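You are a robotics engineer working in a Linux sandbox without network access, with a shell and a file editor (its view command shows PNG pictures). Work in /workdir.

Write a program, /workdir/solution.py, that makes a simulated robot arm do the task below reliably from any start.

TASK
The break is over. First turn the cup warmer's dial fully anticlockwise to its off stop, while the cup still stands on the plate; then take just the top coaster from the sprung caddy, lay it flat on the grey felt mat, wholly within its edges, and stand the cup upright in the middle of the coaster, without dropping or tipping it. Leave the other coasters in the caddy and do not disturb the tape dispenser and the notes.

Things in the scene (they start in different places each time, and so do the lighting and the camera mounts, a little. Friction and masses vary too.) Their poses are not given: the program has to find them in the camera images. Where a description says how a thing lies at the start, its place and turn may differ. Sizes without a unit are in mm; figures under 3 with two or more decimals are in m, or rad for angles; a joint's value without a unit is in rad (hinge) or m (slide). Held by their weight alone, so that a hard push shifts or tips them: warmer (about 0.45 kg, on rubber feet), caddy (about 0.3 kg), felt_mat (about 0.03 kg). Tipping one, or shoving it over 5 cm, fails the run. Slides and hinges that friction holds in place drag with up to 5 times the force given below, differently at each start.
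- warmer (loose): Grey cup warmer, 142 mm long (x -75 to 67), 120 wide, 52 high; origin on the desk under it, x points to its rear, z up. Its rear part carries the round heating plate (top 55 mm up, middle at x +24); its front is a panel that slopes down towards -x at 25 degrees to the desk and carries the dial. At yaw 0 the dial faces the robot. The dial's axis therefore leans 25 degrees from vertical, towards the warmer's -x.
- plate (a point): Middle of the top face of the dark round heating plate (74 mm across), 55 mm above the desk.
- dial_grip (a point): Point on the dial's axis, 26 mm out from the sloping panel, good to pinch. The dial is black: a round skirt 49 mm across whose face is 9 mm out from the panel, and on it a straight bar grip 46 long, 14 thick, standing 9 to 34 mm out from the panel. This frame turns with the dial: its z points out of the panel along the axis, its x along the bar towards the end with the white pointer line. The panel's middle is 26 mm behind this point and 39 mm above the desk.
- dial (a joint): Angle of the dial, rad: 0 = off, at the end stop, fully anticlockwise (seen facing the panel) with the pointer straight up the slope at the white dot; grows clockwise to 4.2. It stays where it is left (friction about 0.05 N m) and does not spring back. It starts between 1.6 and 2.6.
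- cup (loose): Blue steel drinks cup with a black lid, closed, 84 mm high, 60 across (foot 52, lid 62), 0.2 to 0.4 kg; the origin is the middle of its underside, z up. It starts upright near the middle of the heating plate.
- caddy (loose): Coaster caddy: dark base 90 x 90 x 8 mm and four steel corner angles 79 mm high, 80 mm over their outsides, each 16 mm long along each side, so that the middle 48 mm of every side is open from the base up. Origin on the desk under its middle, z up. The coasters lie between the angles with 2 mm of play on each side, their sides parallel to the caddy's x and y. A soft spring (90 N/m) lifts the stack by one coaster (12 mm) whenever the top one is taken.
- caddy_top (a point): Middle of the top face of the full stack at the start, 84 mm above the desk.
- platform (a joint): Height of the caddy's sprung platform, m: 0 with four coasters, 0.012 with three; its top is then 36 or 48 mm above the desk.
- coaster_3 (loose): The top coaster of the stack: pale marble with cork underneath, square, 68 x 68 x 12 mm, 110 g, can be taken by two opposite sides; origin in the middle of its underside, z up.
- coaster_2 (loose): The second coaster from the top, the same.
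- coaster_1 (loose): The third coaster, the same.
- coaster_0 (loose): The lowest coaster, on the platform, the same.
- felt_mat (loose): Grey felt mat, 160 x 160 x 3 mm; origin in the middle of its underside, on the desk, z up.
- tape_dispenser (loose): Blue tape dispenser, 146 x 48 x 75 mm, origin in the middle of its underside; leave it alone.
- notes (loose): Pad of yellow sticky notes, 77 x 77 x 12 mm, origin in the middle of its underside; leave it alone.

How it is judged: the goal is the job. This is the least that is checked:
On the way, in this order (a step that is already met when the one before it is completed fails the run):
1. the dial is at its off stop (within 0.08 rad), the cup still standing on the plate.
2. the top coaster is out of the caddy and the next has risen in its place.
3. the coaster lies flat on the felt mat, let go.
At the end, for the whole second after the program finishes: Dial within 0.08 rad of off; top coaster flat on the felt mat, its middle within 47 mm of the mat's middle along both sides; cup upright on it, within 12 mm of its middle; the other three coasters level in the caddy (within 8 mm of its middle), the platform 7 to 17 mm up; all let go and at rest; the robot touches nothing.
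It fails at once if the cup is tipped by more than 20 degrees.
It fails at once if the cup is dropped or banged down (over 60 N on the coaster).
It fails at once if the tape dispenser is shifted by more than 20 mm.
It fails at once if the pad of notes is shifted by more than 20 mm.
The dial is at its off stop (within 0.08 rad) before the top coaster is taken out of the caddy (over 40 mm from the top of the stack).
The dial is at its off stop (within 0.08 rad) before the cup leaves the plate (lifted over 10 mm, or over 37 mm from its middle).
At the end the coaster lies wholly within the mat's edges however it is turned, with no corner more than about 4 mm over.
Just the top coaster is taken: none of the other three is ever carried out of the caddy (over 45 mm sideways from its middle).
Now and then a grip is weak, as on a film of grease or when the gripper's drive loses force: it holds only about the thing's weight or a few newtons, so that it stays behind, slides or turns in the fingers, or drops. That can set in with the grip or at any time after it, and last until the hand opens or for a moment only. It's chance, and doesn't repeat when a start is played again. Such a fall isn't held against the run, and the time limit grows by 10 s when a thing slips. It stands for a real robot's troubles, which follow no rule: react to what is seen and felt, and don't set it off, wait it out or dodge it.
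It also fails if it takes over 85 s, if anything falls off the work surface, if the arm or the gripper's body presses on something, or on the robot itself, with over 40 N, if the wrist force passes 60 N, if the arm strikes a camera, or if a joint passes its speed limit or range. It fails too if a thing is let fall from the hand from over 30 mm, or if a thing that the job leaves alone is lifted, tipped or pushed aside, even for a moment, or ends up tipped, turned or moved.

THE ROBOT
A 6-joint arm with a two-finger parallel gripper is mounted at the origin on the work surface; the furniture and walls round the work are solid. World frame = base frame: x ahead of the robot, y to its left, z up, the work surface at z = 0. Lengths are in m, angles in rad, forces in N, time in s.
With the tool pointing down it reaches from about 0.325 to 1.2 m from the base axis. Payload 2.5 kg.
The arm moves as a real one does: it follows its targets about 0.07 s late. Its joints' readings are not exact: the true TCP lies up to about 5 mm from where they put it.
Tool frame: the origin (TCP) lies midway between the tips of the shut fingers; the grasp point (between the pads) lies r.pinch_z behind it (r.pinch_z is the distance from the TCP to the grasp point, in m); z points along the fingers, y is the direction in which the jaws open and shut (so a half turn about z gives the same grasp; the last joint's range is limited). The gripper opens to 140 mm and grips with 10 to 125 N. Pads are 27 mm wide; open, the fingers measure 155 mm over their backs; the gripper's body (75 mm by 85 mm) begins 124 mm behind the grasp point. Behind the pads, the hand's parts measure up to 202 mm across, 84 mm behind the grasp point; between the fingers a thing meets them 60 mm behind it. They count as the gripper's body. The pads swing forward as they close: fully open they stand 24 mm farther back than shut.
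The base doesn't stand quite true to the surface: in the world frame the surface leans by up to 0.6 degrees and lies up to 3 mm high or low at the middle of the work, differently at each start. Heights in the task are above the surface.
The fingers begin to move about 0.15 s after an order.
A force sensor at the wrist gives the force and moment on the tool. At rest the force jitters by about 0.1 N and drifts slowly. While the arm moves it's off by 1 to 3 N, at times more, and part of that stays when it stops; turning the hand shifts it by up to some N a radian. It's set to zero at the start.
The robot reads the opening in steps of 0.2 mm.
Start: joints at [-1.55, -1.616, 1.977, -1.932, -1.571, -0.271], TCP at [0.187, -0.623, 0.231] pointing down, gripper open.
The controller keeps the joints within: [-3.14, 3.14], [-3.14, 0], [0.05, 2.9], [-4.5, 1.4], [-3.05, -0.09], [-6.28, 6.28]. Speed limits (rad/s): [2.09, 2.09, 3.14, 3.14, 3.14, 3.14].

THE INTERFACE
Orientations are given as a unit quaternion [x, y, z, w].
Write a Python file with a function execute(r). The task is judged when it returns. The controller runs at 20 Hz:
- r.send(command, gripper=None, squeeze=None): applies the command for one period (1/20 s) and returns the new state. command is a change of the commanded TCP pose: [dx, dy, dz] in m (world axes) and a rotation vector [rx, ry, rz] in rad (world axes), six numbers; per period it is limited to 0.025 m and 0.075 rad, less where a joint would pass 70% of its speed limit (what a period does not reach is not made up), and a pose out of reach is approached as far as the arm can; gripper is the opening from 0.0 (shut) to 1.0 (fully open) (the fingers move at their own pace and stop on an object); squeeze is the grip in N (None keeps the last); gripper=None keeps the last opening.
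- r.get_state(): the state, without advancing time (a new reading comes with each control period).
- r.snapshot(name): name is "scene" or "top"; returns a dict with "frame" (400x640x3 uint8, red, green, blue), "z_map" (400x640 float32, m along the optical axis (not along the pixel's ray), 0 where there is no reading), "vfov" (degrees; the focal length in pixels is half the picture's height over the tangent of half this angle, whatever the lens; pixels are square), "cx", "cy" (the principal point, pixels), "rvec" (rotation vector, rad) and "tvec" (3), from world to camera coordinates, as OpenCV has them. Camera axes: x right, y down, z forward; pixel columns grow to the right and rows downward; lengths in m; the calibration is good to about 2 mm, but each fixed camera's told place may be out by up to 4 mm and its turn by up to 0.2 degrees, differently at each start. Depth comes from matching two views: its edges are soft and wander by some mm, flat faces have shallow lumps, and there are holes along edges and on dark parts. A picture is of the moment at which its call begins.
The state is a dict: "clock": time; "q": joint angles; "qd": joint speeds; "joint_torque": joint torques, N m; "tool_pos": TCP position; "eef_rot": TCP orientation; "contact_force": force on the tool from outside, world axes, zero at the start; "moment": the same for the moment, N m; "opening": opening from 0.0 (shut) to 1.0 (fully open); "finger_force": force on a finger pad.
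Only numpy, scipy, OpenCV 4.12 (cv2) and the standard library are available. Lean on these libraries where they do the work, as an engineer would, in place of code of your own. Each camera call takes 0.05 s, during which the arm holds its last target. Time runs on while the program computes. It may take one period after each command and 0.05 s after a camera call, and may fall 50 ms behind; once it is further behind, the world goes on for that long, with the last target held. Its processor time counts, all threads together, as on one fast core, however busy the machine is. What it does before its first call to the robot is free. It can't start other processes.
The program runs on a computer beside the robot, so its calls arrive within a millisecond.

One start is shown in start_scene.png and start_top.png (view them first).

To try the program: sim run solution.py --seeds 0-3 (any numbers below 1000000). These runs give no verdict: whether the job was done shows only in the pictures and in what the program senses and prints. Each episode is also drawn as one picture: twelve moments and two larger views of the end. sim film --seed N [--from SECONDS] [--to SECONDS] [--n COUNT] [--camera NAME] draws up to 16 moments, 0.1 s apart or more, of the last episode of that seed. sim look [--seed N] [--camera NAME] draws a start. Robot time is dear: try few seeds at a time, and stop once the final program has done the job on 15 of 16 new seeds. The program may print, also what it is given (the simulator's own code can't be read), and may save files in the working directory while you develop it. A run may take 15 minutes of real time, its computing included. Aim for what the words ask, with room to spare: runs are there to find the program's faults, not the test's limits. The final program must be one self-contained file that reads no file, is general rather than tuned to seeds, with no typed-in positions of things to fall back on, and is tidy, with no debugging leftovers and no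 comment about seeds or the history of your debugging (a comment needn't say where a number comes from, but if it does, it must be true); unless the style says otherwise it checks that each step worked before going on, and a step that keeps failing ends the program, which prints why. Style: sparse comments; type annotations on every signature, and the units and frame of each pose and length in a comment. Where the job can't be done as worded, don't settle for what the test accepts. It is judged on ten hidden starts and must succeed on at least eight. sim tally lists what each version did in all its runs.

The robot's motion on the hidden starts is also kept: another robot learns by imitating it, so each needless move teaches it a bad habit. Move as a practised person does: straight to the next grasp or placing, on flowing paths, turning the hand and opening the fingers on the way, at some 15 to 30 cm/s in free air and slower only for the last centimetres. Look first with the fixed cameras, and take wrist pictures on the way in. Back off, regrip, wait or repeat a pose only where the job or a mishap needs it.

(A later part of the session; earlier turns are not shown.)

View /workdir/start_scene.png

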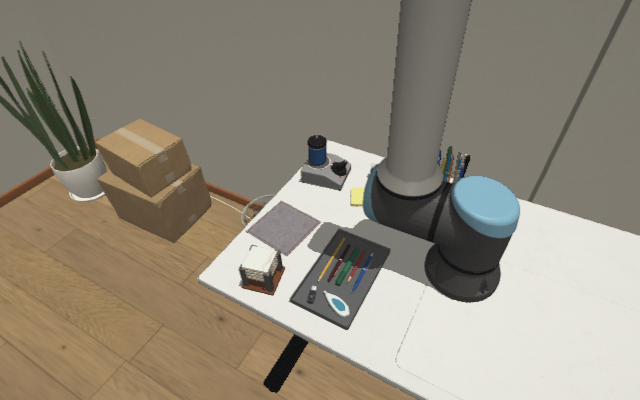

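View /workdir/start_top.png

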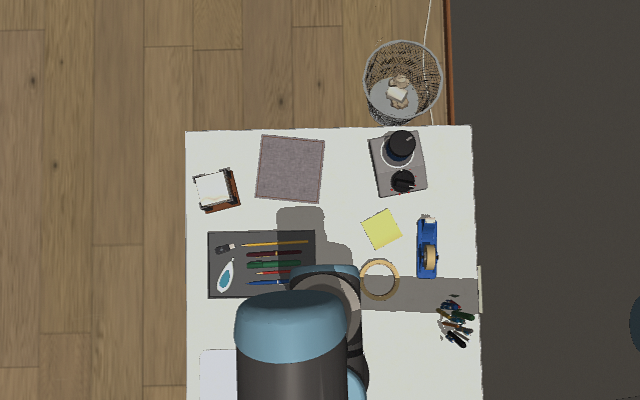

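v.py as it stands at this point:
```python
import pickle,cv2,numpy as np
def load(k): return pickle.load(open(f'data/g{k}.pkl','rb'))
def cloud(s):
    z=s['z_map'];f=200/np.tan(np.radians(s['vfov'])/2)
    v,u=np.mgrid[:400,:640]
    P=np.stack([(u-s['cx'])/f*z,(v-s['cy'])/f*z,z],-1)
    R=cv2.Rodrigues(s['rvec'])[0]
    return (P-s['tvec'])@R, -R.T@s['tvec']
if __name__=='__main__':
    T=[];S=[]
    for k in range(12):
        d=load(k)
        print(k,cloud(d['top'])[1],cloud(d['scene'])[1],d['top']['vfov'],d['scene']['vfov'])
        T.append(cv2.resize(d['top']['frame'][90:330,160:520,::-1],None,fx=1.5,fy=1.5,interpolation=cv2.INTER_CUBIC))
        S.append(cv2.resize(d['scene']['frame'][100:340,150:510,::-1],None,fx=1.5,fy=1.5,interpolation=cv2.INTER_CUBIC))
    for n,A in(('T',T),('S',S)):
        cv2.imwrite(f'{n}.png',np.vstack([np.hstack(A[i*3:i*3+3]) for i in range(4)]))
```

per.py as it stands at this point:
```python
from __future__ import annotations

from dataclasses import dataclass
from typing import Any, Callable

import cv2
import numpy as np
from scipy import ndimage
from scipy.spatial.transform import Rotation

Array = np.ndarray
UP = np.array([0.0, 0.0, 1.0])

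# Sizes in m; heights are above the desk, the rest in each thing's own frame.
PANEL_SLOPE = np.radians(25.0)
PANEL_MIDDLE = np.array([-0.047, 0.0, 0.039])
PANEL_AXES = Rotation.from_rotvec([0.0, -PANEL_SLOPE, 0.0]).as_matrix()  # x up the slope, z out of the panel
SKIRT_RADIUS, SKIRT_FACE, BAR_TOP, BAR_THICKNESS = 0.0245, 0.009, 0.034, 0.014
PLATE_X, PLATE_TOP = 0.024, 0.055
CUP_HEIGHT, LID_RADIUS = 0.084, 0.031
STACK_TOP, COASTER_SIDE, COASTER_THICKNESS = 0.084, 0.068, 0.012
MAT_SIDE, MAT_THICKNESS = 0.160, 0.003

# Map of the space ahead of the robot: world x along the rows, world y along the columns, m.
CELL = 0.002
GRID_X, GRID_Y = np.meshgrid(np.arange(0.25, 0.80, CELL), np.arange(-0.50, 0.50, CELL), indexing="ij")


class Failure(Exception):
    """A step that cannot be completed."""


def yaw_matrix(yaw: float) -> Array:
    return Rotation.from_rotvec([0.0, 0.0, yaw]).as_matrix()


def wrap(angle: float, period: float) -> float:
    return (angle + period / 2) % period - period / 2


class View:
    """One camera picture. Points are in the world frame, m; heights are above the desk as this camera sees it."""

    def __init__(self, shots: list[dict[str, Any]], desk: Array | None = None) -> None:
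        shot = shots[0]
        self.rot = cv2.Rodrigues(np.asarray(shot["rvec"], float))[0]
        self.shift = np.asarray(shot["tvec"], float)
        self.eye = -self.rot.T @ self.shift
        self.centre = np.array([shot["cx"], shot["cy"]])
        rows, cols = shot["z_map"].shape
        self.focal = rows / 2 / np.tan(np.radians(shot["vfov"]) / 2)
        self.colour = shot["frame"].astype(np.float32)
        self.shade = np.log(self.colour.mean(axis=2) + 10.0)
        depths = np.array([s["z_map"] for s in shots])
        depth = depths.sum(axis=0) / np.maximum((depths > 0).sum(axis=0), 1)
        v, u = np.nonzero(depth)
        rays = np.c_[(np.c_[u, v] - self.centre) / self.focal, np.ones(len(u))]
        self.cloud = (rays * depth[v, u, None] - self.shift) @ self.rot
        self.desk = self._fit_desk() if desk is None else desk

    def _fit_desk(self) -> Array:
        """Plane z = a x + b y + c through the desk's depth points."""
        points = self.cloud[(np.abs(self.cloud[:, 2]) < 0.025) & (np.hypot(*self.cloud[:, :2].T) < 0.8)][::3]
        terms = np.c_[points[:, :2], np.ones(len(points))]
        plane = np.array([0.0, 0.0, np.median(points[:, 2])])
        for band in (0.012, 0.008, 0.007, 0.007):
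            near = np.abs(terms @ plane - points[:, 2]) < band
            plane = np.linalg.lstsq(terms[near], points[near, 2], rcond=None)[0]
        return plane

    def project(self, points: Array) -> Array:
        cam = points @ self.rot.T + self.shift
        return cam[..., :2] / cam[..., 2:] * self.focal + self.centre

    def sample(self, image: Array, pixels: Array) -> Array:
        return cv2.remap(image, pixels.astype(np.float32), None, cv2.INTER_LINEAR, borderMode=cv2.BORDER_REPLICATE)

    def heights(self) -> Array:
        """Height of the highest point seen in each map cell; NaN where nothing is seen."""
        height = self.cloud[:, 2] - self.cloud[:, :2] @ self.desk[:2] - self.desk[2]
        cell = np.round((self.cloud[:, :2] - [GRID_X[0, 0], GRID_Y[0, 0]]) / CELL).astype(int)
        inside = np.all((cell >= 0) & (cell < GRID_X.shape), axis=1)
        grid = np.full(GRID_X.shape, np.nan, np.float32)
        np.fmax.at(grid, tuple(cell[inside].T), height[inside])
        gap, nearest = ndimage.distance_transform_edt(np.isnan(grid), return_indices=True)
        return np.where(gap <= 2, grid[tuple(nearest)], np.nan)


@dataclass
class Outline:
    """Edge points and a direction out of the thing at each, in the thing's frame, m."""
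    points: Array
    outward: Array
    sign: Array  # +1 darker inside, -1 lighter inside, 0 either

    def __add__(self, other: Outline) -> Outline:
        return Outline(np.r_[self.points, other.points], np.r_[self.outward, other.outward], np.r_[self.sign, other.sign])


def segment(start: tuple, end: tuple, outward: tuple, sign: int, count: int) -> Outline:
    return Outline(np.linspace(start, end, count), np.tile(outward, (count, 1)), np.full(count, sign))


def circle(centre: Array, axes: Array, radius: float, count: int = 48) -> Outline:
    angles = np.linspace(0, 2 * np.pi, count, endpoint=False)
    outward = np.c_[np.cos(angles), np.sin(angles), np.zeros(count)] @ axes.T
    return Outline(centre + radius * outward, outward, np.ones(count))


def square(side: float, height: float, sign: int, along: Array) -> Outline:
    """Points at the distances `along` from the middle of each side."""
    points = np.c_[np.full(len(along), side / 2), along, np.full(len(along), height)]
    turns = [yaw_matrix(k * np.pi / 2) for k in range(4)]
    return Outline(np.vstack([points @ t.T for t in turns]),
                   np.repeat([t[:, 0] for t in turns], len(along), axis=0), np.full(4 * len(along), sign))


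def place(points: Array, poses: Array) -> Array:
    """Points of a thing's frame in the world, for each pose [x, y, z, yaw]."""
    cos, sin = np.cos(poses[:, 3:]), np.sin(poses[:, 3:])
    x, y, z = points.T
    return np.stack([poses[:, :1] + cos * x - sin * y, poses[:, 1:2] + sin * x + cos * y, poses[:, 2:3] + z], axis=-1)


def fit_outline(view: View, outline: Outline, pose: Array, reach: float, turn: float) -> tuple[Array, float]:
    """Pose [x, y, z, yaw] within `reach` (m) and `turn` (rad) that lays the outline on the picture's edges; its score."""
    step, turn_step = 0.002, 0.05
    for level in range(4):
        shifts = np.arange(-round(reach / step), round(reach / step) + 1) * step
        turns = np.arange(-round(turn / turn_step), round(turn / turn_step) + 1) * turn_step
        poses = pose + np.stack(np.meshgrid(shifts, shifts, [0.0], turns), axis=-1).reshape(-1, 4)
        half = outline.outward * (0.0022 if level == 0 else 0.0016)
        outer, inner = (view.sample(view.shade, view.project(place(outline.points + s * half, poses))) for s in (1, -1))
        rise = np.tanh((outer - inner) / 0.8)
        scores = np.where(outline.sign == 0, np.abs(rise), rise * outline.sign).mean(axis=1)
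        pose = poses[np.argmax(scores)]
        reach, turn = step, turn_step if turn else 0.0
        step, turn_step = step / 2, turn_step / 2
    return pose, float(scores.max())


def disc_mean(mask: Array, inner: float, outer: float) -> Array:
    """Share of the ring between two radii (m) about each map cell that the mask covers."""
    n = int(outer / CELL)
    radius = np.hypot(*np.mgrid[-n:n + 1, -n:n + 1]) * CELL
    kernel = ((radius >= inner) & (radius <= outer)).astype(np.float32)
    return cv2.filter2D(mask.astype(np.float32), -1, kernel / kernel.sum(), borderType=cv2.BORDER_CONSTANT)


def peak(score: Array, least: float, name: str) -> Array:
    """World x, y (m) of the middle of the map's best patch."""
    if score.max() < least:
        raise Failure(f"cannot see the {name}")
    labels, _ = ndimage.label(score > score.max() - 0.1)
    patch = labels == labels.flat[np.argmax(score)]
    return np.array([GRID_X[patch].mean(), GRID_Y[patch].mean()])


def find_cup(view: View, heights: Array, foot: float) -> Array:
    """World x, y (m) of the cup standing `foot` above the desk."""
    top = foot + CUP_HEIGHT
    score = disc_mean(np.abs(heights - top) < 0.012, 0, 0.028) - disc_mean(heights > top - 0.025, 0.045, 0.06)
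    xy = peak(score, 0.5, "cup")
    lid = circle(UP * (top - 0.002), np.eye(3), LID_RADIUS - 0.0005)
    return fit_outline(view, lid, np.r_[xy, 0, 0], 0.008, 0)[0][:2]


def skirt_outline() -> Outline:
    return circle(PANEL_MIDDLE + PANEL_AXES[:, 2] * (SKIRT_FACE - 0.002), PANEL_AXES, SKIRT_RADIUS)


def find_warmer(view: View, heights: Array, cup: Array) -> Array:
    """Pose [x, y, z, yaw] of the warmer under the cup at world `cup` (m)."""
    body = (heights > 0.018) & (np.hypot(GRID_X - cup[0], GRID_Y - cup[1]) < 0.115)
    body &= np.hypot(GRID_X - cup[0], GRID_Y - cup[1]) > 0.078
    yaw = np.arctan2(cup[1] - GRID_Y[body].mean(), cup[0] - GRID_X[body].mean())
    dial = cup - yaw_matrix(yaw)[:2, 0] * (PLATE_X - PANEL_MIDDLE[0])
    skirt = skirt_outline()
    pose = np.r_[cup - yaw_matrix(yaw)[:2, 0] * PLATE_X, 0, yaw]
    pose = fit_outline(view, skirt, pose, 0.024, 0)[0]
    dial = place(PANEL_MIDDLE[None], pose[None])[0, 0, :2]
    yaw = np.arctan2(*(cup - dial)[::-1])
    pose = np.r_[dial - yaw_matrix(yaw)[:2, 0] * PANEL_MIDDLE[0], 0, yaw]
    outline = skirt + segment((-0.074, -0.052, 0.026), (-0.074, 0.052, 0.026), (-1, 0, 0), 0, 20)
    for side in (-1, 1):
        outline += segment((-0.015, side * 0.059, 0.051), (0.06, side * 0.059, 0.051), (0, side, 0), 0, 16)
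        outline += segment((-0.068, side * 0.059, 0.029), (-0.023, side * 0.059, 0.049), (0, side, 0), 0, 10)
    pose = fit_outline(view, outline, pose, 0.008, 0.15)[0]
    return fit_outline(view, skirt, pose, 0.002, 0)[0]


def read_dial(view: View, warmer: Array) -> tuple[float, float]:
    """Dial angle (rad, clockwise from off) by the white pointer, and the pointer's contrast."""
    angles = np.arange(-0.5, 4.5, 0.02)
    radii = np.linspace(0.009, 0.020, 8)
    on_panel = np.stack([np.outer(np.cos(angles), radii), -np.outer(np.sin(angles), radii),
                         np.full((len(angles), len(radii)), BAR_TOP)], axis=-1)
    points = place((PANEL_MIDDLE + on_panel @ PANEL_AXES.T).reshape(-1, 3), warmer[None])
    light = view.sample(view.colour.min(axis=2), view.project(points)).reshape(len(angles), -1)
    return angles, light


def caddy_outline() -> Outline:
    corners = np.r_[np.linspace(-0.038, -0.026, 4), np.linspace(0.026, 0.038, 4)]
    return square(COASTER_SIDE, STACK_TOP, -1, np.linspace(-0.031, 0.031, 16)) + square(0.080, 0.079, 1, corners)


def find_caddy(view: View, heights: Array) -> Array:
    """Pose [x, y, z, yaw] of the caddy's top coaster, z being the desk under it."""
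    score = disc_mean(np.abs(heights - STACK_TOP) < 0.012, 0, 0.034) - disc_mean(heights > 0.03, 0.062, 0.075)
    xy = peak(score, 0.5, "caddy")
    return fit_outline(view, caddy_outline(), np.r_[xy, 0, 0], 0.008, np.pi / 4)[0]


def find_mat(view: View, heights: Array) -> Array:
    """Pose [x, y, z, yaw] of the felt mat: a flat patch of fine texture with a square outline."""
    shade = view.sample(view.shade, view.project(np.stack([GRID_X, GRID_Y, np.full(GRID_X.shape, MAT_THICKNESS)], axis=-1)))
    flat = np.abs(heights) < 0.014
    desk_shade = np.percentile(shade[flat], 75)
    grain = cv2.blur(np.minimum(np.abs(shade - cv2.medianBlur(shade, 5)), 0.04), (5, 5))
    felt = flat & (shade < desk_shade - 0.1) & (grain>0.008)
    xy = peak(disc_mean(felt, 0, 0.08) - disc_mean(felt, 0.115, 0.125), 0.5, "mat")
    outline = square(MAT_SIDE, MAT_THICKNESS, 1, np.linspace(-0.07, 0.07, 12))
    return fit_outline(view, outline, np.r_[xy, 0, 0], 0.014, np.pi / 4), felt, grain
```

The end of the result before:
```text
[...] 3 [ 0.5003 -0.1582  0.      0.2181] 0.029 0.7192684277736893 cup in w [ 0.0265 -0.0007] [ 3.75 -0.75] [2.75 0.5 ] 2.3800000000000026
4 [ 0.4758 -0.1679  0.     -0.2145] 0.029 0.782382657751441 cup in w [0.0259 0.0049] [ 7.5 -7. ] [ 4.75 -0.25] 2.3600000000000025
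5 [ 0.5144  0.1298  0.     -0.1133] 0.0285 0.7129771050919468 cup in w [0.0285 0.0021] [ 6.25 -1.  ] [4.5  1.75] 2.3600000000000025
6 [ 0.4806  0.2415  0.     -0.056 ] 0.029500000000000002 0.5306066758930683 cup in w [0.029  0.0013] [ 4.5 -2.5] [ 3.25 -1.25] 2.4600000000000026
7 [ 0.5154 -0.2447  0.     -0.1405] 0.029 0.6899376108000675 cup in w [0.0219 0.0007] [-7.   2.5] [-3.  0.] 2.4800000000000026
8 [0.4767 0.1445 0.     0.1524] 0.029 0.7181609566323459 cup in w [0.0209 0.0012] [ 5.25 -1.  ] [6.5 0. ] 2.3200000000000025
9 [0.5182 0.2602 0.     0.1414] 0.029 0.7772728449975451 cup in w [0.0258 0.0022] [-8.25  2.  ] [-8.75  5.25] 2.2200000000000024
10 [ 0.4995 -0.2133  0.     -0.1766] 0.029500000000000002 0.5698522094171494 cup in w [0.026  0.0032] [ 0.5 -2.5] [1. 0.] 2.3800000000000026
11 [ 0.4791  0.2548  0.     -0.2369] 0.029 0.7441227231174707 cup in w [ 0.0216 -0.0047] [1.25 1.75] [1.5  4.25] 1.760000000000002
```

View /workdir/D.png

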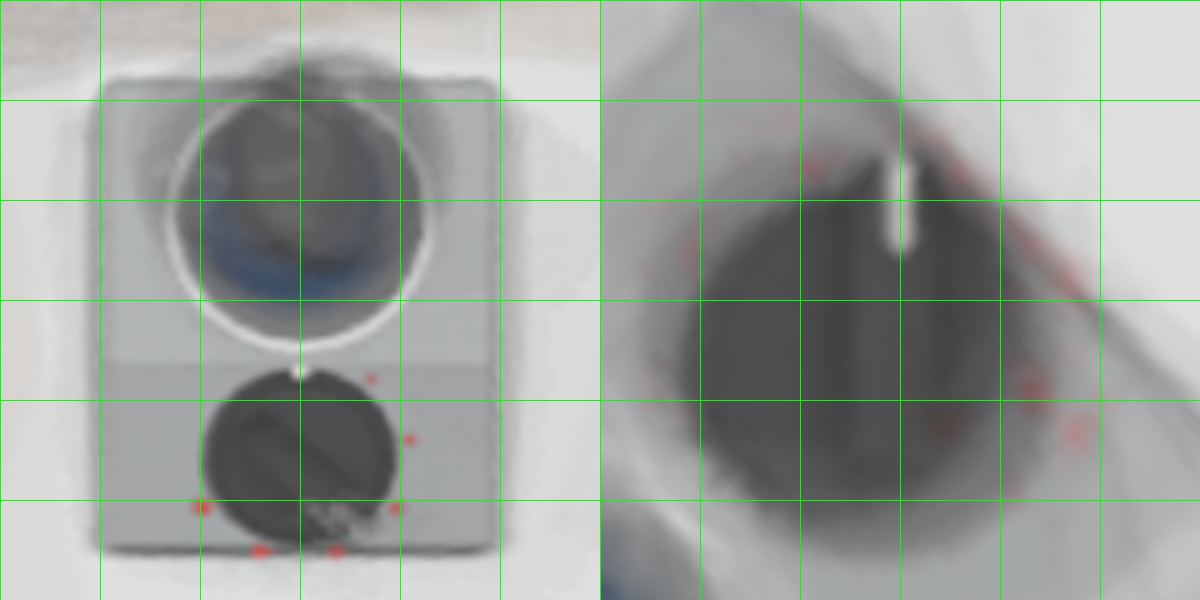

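```bash
cd /workdir; cat > t3.py <<'E'
from v import *
d=load(0);out=[]
for n in('top','scene'):
    P,c=cloud(d[n]);ok=d[n]['z_map']>0
    for v,u in((100,500),(100,600),(200,630),(320,636),(100,440),(50,300),(320,455),(165,450),(100,560),(370,290)): print(n,u,v,P[v,u].round(3))
    im=np.zeros((700,800,3),'u1');Q=P[ok];Q=Q[np.argsort(Q[:,2])]
    i=((1.0-Q[:,0])*400).astype(int);j=((0.8-Q[:,1])*400).astype(int);m=(i>=0)&(i<700)&(j>=0)&(j<800)&(Q[:,2]>-.05)
    im[i[m],j[m]]=cv2.applyColorMap(np.clip((Q[m,2]+.05)/.4*255,0,255).astype('u1'),cv2.COLORMAP_TURBO)[:,0]
    cv2.circle(im,(int((0.8+.623)*400),int((1-.187)*400)),5,(255,255,255));out.append(im)
cv2.imwrite('D.png',np.hstack(out))
E
python3 t3.py
```

View /workdir/D.png

View /workdir/pics/look_2.png

```text
top 500 100 [ 0.749 -0.478 -0.178]
top 600 100 [ 0.581 -0.48   0.396]
top 630 200 [ 0.393 -0.482  0.476]
top 636 320 [ 0.203 -0.479  0.481]
top 440 100 [0.288 0.002 1.389]
top 300 50 [ 1.106  0.115 -0.728]
top 455 320 [ 0.169 -0.272  0.137]
top 450 165 [ 0.524 -0.285  0.052]
top 560 100 [ 0.632 -0.481  0.223]
top 290 370 [0.191 0.037 0.854]
scene 500 100 [ 0.038 -0.485  0.23 ]
scene 600 100 [-0.182 -0.382  0.336]
scene 630 200 [-0.367 -0.378  0.072]
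scene 636 320 [-0.391 -0.031  0.008]
scene 440 100 [0.128 0.046 0.485]
scene 300 50 [ 0.725 -0.482  0.265]
scene 455 320 [-0.022  0.147  0.006]
scene 450 165 [0.031 0.658 0.828]
scene 560 100 [-0.113 -0.485  0.265]
scene 290 370 [ 0.466  0.2   -0.707]
```

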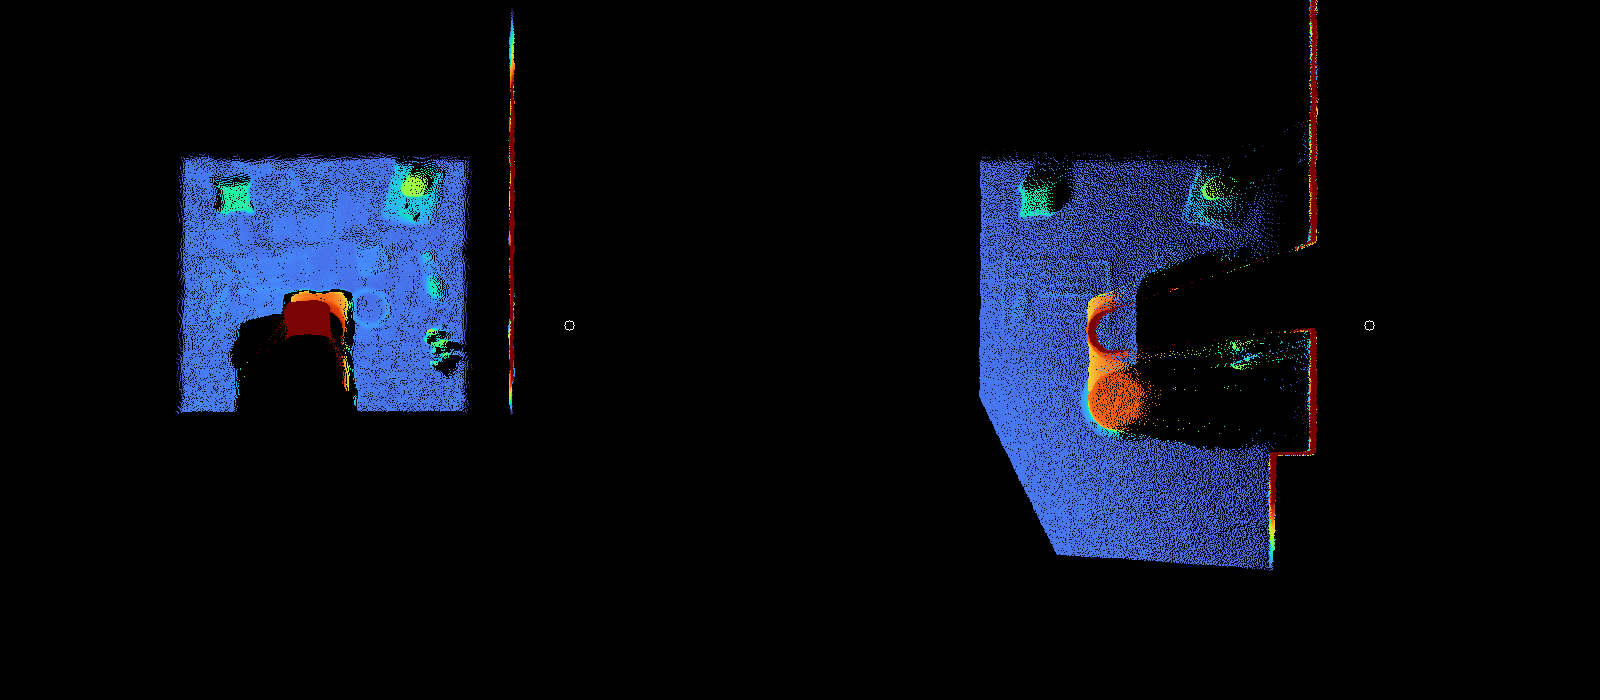

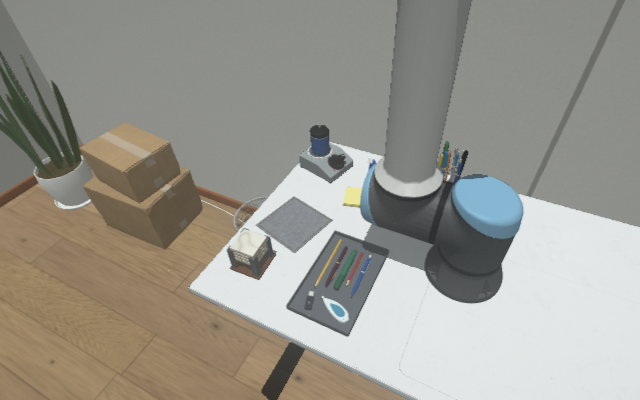

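```bash
cd /workdir; cat > t3.py <<'E'
from v import *
for k in range(12):
  d=load(k)
  for n in('top','scene'):
    P,c=cloud(d[n]);ok=d[n]['z_map']>0
    Q=P[ok&(P[...,1]<-.45)&(P[...,2]>0)]
    print(k,n,np.percentile(Q[:,1],[0.1,50,99]).round(3),Q[:,2].max().round(3),Q[Q[:,2].argmax()].round(2),end=' | ')
  print(d['state']['joint_torque'].round(2))
cv2.imwrite('D.png',np.vstack([np.hstack([load(k*2+j)['top']['frame'][...,::-1] for j in range(2)]) for k in range(3)]))
E
python3 t3.py; sim film --seed 0 --n 2; ls pics
```

View /workdir/D.png

```text
0 top [-0.486 -0.48  -0.474] 0.53 [ 0.7  -0.48  0.53] | 0 scene [-0.498 -0.483 -0.468] 0.533 [-0.13 -0.47  0.53] | [ -0.17 -39.86 -44.7   -4.28  -0.     0.  ]
1 top [-0.491 -0.484 -0.477] 0.574 [ 0.18 -0.45  0.57] | 1 scene [-0.487 -0.477 -0.463] 0.559 [-0.12 -0.48  0.56] | [-4.900e-01 -4.010e+01 -4.465e+01 -4.270e+00 -3.000e-02 -0.000e+00]
2 top [-0.488 -0.481 -0.472] 0.589 [ 0.65 -0.48  0.59] | 2 scene [-0.492 -0.481 -0.466] 0.559 [-0.13 -0.45  0.56] | [-3.000e-01 -3.976e+01 -4.472e+01 -4.280e+00 -1.000e-02 -0.000e+00]
3 top [-0.484 -0.477 -0.471] 0.566 [ 0.21 -0.45  0.57] | 3 scene [-0.492 -0.481 -0.468] 0.546 [-0.1  -0.48  0.55] | [ 3.600e-01 -4.034e+01 -4.459e+01 -4.260e+00  2.000e-02  0.000e+00]
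4 top [-0.486 -0.477 -0.472] 0.582 [ 0.67 -0.48  0.58] | 4 scene [-0.49  -0.48  -0.466] 0.572 [-0.13 -0.47  0.57] | [ 3.000e-01 -4.045e+01 -4.457e+01 -4.260e+00  1.000e-02 -0.000e+00]
5 top [-0.491 -0.484 -0.476] 0.587 [ 0.19 -0.45  0.59] | 5 scene [-0.492 -0.481 -0.466] 0.558 [-0.11 -0.48  0.56] | [-2.800e-01 -3.964e+01 -4.476e+01 -4.280e+00 -1.000e-02  0.000e+00]
6 top [-0.488 -0.481 -0.453] 0.618 [ 0.18 -0.45  0.62] | 6 scene [-0.502 -0.491 -0.469] 0.568 [-0.13 -0.46  0.57] | [ 2.300e-01 -4.017e+01 -4.463e+01 -4.260e+00  2.000e-02  0.000e+00]
7 top [-0.489 -0.481 -0.473] 0.586 [ 0.21 -0.45  0.59] | 7 scene [-0.495 -0.484 -0.468] 0.564 [-0.13 -0.49  0.56] | [-4.500e-01 -3.967e+01 -4.475e+01 -4.270e+00 -2.000e-02 -1.000e-02]
8 top [-0.485 -0.478 -0.472] 0.596 [ 0.65 -0.48  0.6 ] | 8 scene [-0.496 -0.483 -0.466] 0.593 [-0.09 -0.48  0.59] | [  0.18 -40.39 -44.59  -4.25   0.    -0.  ]
9 top [-0.485 -0.477 -0.472] 0.562 [ 0.2  -0.45  0.56] | 9 scene [-0.49  -0.478 -0.466] 0.577 [-0.13 -0.45  0.58] | [ 4.000e-01 -4.059e+01 -4.454e+01 -4.260e+00  1.000e-02  1.000e-02]
10 top [-0.486 -0.48  -0.459] 0.619 [ 0.64 -0.48  0.62] | 10 scene [-0.492 -0.478 -0.467] 0.576 [-0.1  -0.48  0.58] | [ 1.500e-01 -4.001e+01 -4.467e+01 -4.270e+00  2.000e-02  0.000e+00]
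11 top [-0.485 -0.478 -0.472] 0.551 [ 0.68 -0.47  0.55] | 11 scene [-0.487 -0.475 -0.464] 0.569 [-0.12 -0.47  0.57] | [-3.000e-02 -4.059e+01 -4.455e+01 -4.250e+00 -1.000e-02 -1.000e-02]
picture: /workdir/pics/part_0_0.png
look_2.png
part_0_0.png
```

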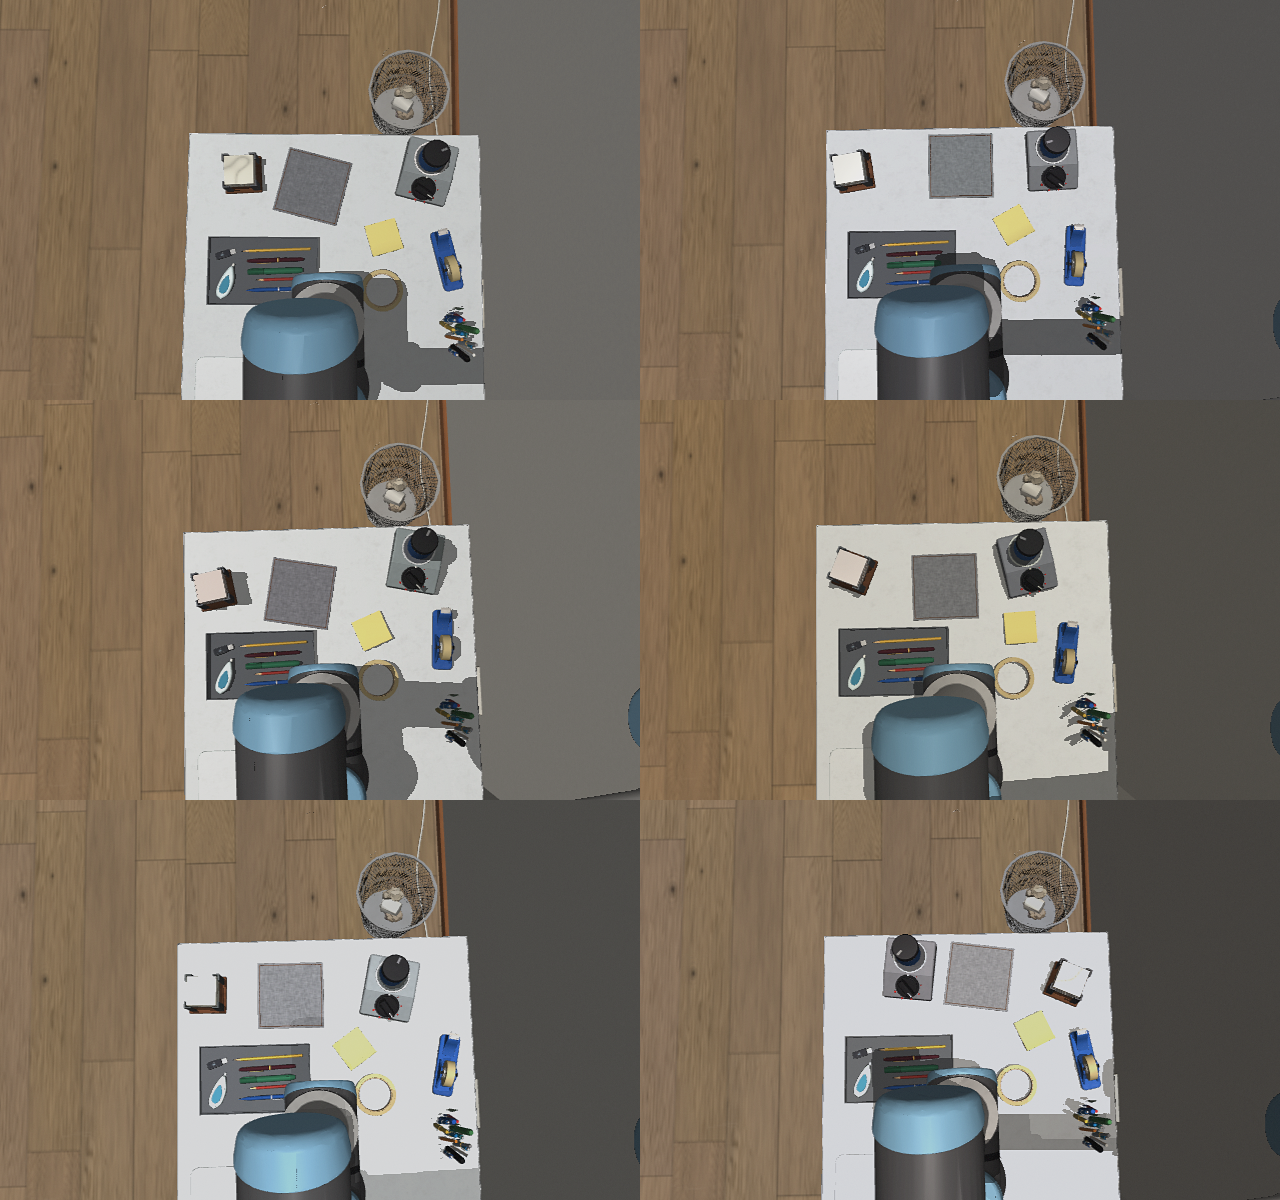

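```bash
cd /workdir; python3 - <<'E'
s=open('per.py').read()
s=s.replace("SKIRT_RADIUS, SKIRT_FACE, BAR_TOP, BAR_THICKNESS = 0.0245,","RING_RADIUS, SKIRT_FACE, BAR_TOP, BAR_THICKNESS = 0.029,")
s=s.replace("circle(PANEL_MIDDLE + PANEL_AXES[:, 2] * (SKIRT_FACE - 0.002), PANEL_AXES, SKIRT_RADIUS)","circle(PANEL_MIDDLE, PANEL_AXES, RING_RADIUS)")
s=s.replace("    return angles, light\n","""    profile = light.mean(axis=1)
    profile -= np.median(profile)
    crest = (profile > profile.max() / 2) & (np.abs(angles - angles[np.argmax(profile)]) < 0.3)
    return float(np.average(angles[crest], weights=profile[crest] - profile.max() / 2)), float(profile.max())
""").replace("np.linspace(0.009, 0.020, 8)","np.linspace(0.009, 0.019, 8)")
s=s.replace("np.pi / 4), felt, grain","np.pi / 4)[0]")
open('per.py','w').write(s)
E
cat > mot.py <<'E'


DT = 0.05
STROKE = 0.140
DOWN = Rotation.from_rotvec([np.pi, 0.0, 0.0])


def tip_setback(gap: float) -> float:
    """How far (m) the fingertips stand behind the TCP at a jaw gap (m); the pads swing on 0.1 m links."""
    return 0.1 * (0.9985 - np.sqrt(1 - (gap / 0.2 - 0.054) ** 2))


def orientation(turn: Array) -> Rotation:
    """Tool orientation for [lean x, lean y, spin] (rad): spun about the vertical, then leant by that world rotation vector."""
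    return Rotation.from_rotvec([turn[0], turn[1], 0.0]) * Rotation.from_rotvec([0.0, 0.0, turn[2]]) * DOWN


def rounded(points: list[Array], radii: list[float]) -> Array:
    """Points 1 mm apart along the polyline (world, m) with its corners cut at the given distances (m)."""
    dense = [points[0]]
    t = np.linspace(0, 1, 25)[:, None]
    for before, corner, after, radius in zip(points, points[1:], points[2:], radii):
        back, ahead = dense[-1] - corner, after - corner
        start = corner + back * min(1.0, radius / max(np.linalg.norm(back), 1e-9))
        end = corner + ahead * min(0.7, radius / max(np.linalg.norm(ahead), 1e-9))
        dense += list((1 - t) ** 2 * start + 2 * t * (1 - t) * corner + t ** 2 * end)
    dense = np.array(dense + [points[-1]])
    length = np.r_[0, np.cumsum(np.linalg.norm(np.diff(dense, axis=0), axis=1))]
    along = np.linspace(0, length[-1], max(int(length[-1] / 0.001), 20))
    return np.column_stack([np.interp(along, length, axis) for axis in dense.T])


class Arm:
    def __init__(self, robot: Any) -> None:
        self.robot = robot
        self.state = robot.get_state()
        self.pos = np.array(self.state["tool_pos"], float)
        x_axis = Rotation.from_quat(self.state["eef_rot"]).apply([1.0, 0.0, 0.0])
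        self.turn = np.array([0.0, 0.0, np.arctan2(x_axis[1], x_axis[0])])
        self.rot = Rotation.from_quat(self.state["eef_rot"])

    @property
    def tcp(self): return np.array(self.state["tool_pos"])
    @property
    def force(self): return np.array(self.state["contact_force"])
    @property
    def moment(self): return np.array(self.state["moment"])
    @property
    def gap(self): return self.state["opening"] * STROKE

    def step(self, pos=None, turn=None, gap=None, squeeze=None) -> None:
        pos = self.pos if pos is None else pos
        turn = self.turn if turn is None else turn
        rot = orientation(turn)
        command = np.r_[pos - self.pos, (rot * self.rot.inv()).as_rotvec()]
        self.state = self.robot.send(command, None if gap is None else gap / STROKE, squeeze)
        self.pos, self.turn, self.rot = np.array(pos), np.array(turn), rot

    def hold(self, n, **k):
        for _ in range(n): self.step(**k)

    def travel(self, points, radii=(), turn=None, turning=(0.0, 1.0), gap=None, gap_from=0.0, speed=0.28, end_speed=0.0, accel=0.7, stop=None):
        path = rounded([self.pos, *points], list(radii))
        ds = max(np.linalg.norm(np.diff(path, axis=0), axis=1).mean(), 1e-7)
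        along = np.arange(len(path)) * ds
        turn = self.turn if turn is None else turn
        u = np.clip((along - turning[0]) / max(along[-1] - turning[1] - turning[0], along[-1] / 4), 0, 1)
        turns = self.turn + np.outer(u * u * (3 - 2 * u), turn - self.turn)
        bend = np.linalg.norm(np.gradient(np.gradient(path, ds, axis=0), ds, axis=0), axis=1)
        twist = np.linalg.norm(np.gradient(turns, ds, axis=0), axis=1)
        limit = np.minimum(speed, np.minimum(np.sqrt(1.5 * accel / (bend + 1e-9)), 1.2 / (twist + 1e-9)))
        limit[0], limit[-1] = 0.0, end_speed
        room = 2 * accel * along
        forward = np.minimum.accumulate(limit ** 2 - room) + room
        backward = np.minimum.accumulate((limit ** 2 + room)[::-1])[::-1] - room
        pace = np.sqrt(np.maximum(np.minimum(forward, backward), 0))
        times = np.r_[0, np.cumsum(2 * ds / (pace[1:] + pace[:-1]))]
        ticks = np.linspace(0, times[-1], int(np.ceil(times[-1] / DT)) + 1)[1:]
        samples = np.column_stack([np.interp(ticks, times, c) for c in np.c_[path, turns, along].T])
        for sample in samples:
            self.step(sample[:3], sample[3:6], gap if sample[6] >= gap_from else None)
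            if stop is not None and stop():
                return False
        return True

    def touch(self, direction, distance, speed=0.012, level=3.0):
        for _ in range(3): self.step(self.pos + direction * speed * DT)
        base = self.force
        for _ in range(int(distance / speed / DT)):
            self.step(self.pos + direction * speed * DT)
            if (base - self.force) @ direction > level:
                return self.tcp
        return None


def execute(r):
    T = View([r.snapshot('top'), r.snapshot('top')]); S = View([r.snapshot('scene')])
    H = T.heights(); cup = find_cup(T, H, PLATE_TOP); w = find_warmer(T, H, cup); c = find_caddy(T, H); m = find_mat(T, H)
    ang, _ = read_dial(T, w)
    ws = fit_outline(S, skirt_outline(), w, .012, 0)[0]; cs = fit_outline(S, caddy_outline(), c, .012, .05)[0]
    off = np.r_[((ws - w)[:2] + (cs - c)[:2]) / 2 * [.5, .35], 0]
    slope = (T.desk[:2] + S.desk[:2]) / 2
    def world(p): return p + off + UP * ((p[:2] - m[:2]) @ slope)
    arm = Arm(r)
    axis = yaw_matrix(w[3]) @ PANEL_AXES[:, 2]
    panel = world(place(PANEL_MIDDLE[None], w[None])[0, 0])
    spin = arm.turn[2] + wrap(w[3] - ang - arm.turn[2], np.pi)
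    lean = -PANEL_SLOPE * yaw_matrix(w[3])[:2, 1]
    above = panel + axis * 0.16
    mid = (arm.pos + above) / 2; mid[:2] *= (np.hypot(*arm.pos[:2]) + np.hypot(*panel[:2])) / 2 / np.hypot(*mid[:2]); mid[2] = .22
    r.mark('approach')
    if not arm.travel([mid, above, panel + axis * 0.019], [0.3, 0.09], np.r_[lean, spin], (0.1, 0.06), gap=0.038, end_speed=.012, stop=lambda: np.linalg.norm(arm.force) > 15): return
    r.mark('touch')
    p = arm.touch(-axis, 0.022)
    print('touch', (p - panel) @ axis, 'off', off, 'ang', ang)
    arm.travel([p + axis * 0.004]); arm.hold(3)
    r.mark('close')
    for g in np.arange(.036, .008, -.002): arm.step(gap=g, squeeze=30)
    arm.hold(8, gap=0.)
    r.mark('turn')
    a = ang
    while a > -0.1:
        d = min(.06, max(.01, (a) * .2), .01 + (ang - a) * .4); a -= d
        arm.step(turn=arm.turn + [0, 0, d])
    arm.hold(4)
    r.mark('open'); held = arm.tcp - axis * (0.013)
    arm.hold(7, gap=0.04)
    top = world(c[:3] + UP * STACK_TOP)
    spin = arm.turn[2] + wrap(c[3] - arm.turn[2], np.pi / 2)
    r.mark('tocaddy')
    arm.travel([arm.pos + axis * .12, top + UP * .08, top + UP * .025], [.08, .05], np.array([0, 0, spin]), (.03, .03), gap=0.09, gap_from=.06)
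    r.mark('look'); T2 = View([r.snapshot('top')], T.desk); r.snapshot('scene')
    w2 = fit_outline(T2, skirt_outline(), w, .01, 0)[0]
    print('warmer moved', w2 - w, 'dial', read_dial(T2, w2))
    d = held - world(place(PANEL_MIDDLE[None], w2[None])[0, 0]); print('corr', d); off = off + d
    cup = find_cup(T2, T2.heights(), PLATE_TOP)
    top = world(c[:3] + UP * STACK_TOP)
    arm.travel([top - UP * (.0075 + tip_setback(.068))]); arm.hold(2)
    r.mark('close'); arm.hold(14, gap=0., squeeze=30)
    r.mark('carry'); dz = arm.pos[2] - top[2] + COASTER_THICKNESS
    goal = world(m[:3] + UP * MAT_THICKNESS) + UP * dz
    up = arm.pos + UP * .045
    arm.travel([up, np.r_[goal[:2], up[2]], goal + UP * .007], [.02, .08], end_speed=.012)
    r.mark('touch'); p = arm.touch(-UP, .016); print('coaster touch', None if p is None else p - goal)
    r.mark('open'); arm.hold(7, gap=.09)
    lid = world(np.r_[cup, PLATE_TOP + CUP_HEIGHT])
    r.mark('tocup')
    arm.travel([np.r_[arm.pos[:2], lid[2] + .03], lid + UP * .03, lid - UP * .036], [.1, .025])
    r.mark('close'); r.snapshot('top'); r.snapshot('scene'); arm.hold(14, gap=0., squeeze=40)
    goal = world(m[:3] + UP * (.015 + CUP_HEIGHT - .036)); up = arm.pos + UP * .022
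    r.mark('carry'); arm.travel([up, np.r_[goal[:2], up[2]], goal + UP * .007], [.015, .04], end_speed=.012)
    r.mark('touch'); p = arm.touch(-UP, .016); print('cup touch', None if p is None else p - goal)
    r.mark('open'); arm.hold(7, gap=.09)
    r.mark('leave'); arm.travel([arm.pos + UP * .07]); r.snapshot('top'); r.snapshot('scene')
E
cat > wrap.py <<'E'


_execute = execute
class _Log:
    def __init__(s, r): s.r = r; s.rows = []; s.shots = []; s.tag = ''; s.pinch_z = r.pinch_z
    def mark(s, t): s.tag = t
    def get_state(s): return s.r.get_state()
    def snapshot(s, n):
        x = s.r.snapshot(n); s.shots.append((s.r.get_state()['clock'], n, x)); return x
    def send(s, c, gripper=None, squeeze=None):
        import sys
        st = s.r.send(c, gripper, squeeze)
        f = sys._getframe(2)
        s.rows.append(dict(st, cmd=np.array(c), g=gripper, tag=s.tag or f.f_back.f_code.co_name + '/' + f.f_code.co_name)); return st
def execute(r):
    import pickle, os
    L = _Log(r)
    try: _execute(L)
    finally:
        os.makedirs('logs', exist_ok=True); k = len(os.listdir('logs'))
        pickle.dump((L.rows, L.shots), open(f'logs/{k}.pkl', 'wb')); print('log', k)
E
cat > show.py <<'E'
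import pickle,sys,numpy as np
from scipy.spatial.transform import Rotation as R
rows,shots=pickle.load(open(f'logs/{sys.argv[1]}.pkl','rb'))
t0,t1=float(sys.argv[2]),float(sys.argv[3]);ev=int(sys.argv[4]) if len(sys.argv)>4 else 1
c=np.array([0.18698378, -0.6225377 ,  0.23121229]);f=lambda a,p=1,w=6:' '.join(f'{x:{w}.{p}f}' for x in a)
for i,r in enumerate(rows):
    c=c+r['cmd'][:3]
    if t0<=r['clock']<=t1 and i%ev==0:
        Q=R.from_quat(r['eef_rot'])
        print(f"{r['clock']:5.2f} {r['tag'][-16:]:8}",f(r['tool_pos']*1e3),'lag',f((c-r['tool_pos'])*1e3,1,5),'q6 %.3f'%r['q'][5],'F',f(r['contact_force'],1,5),'Ft',f(Q.inv().apply(r['contact_force']),1,5),'Mt',f(Q.inv().apply(r['moment']),3),'gap %.1f ff %.1f'%(r['opening']*140,r['finger_force']))
E
cat per.py mot.py wrap.py > dev.py; sim run dev.py --seeds 0; python3 show.py 0 0 11; ls pics
```

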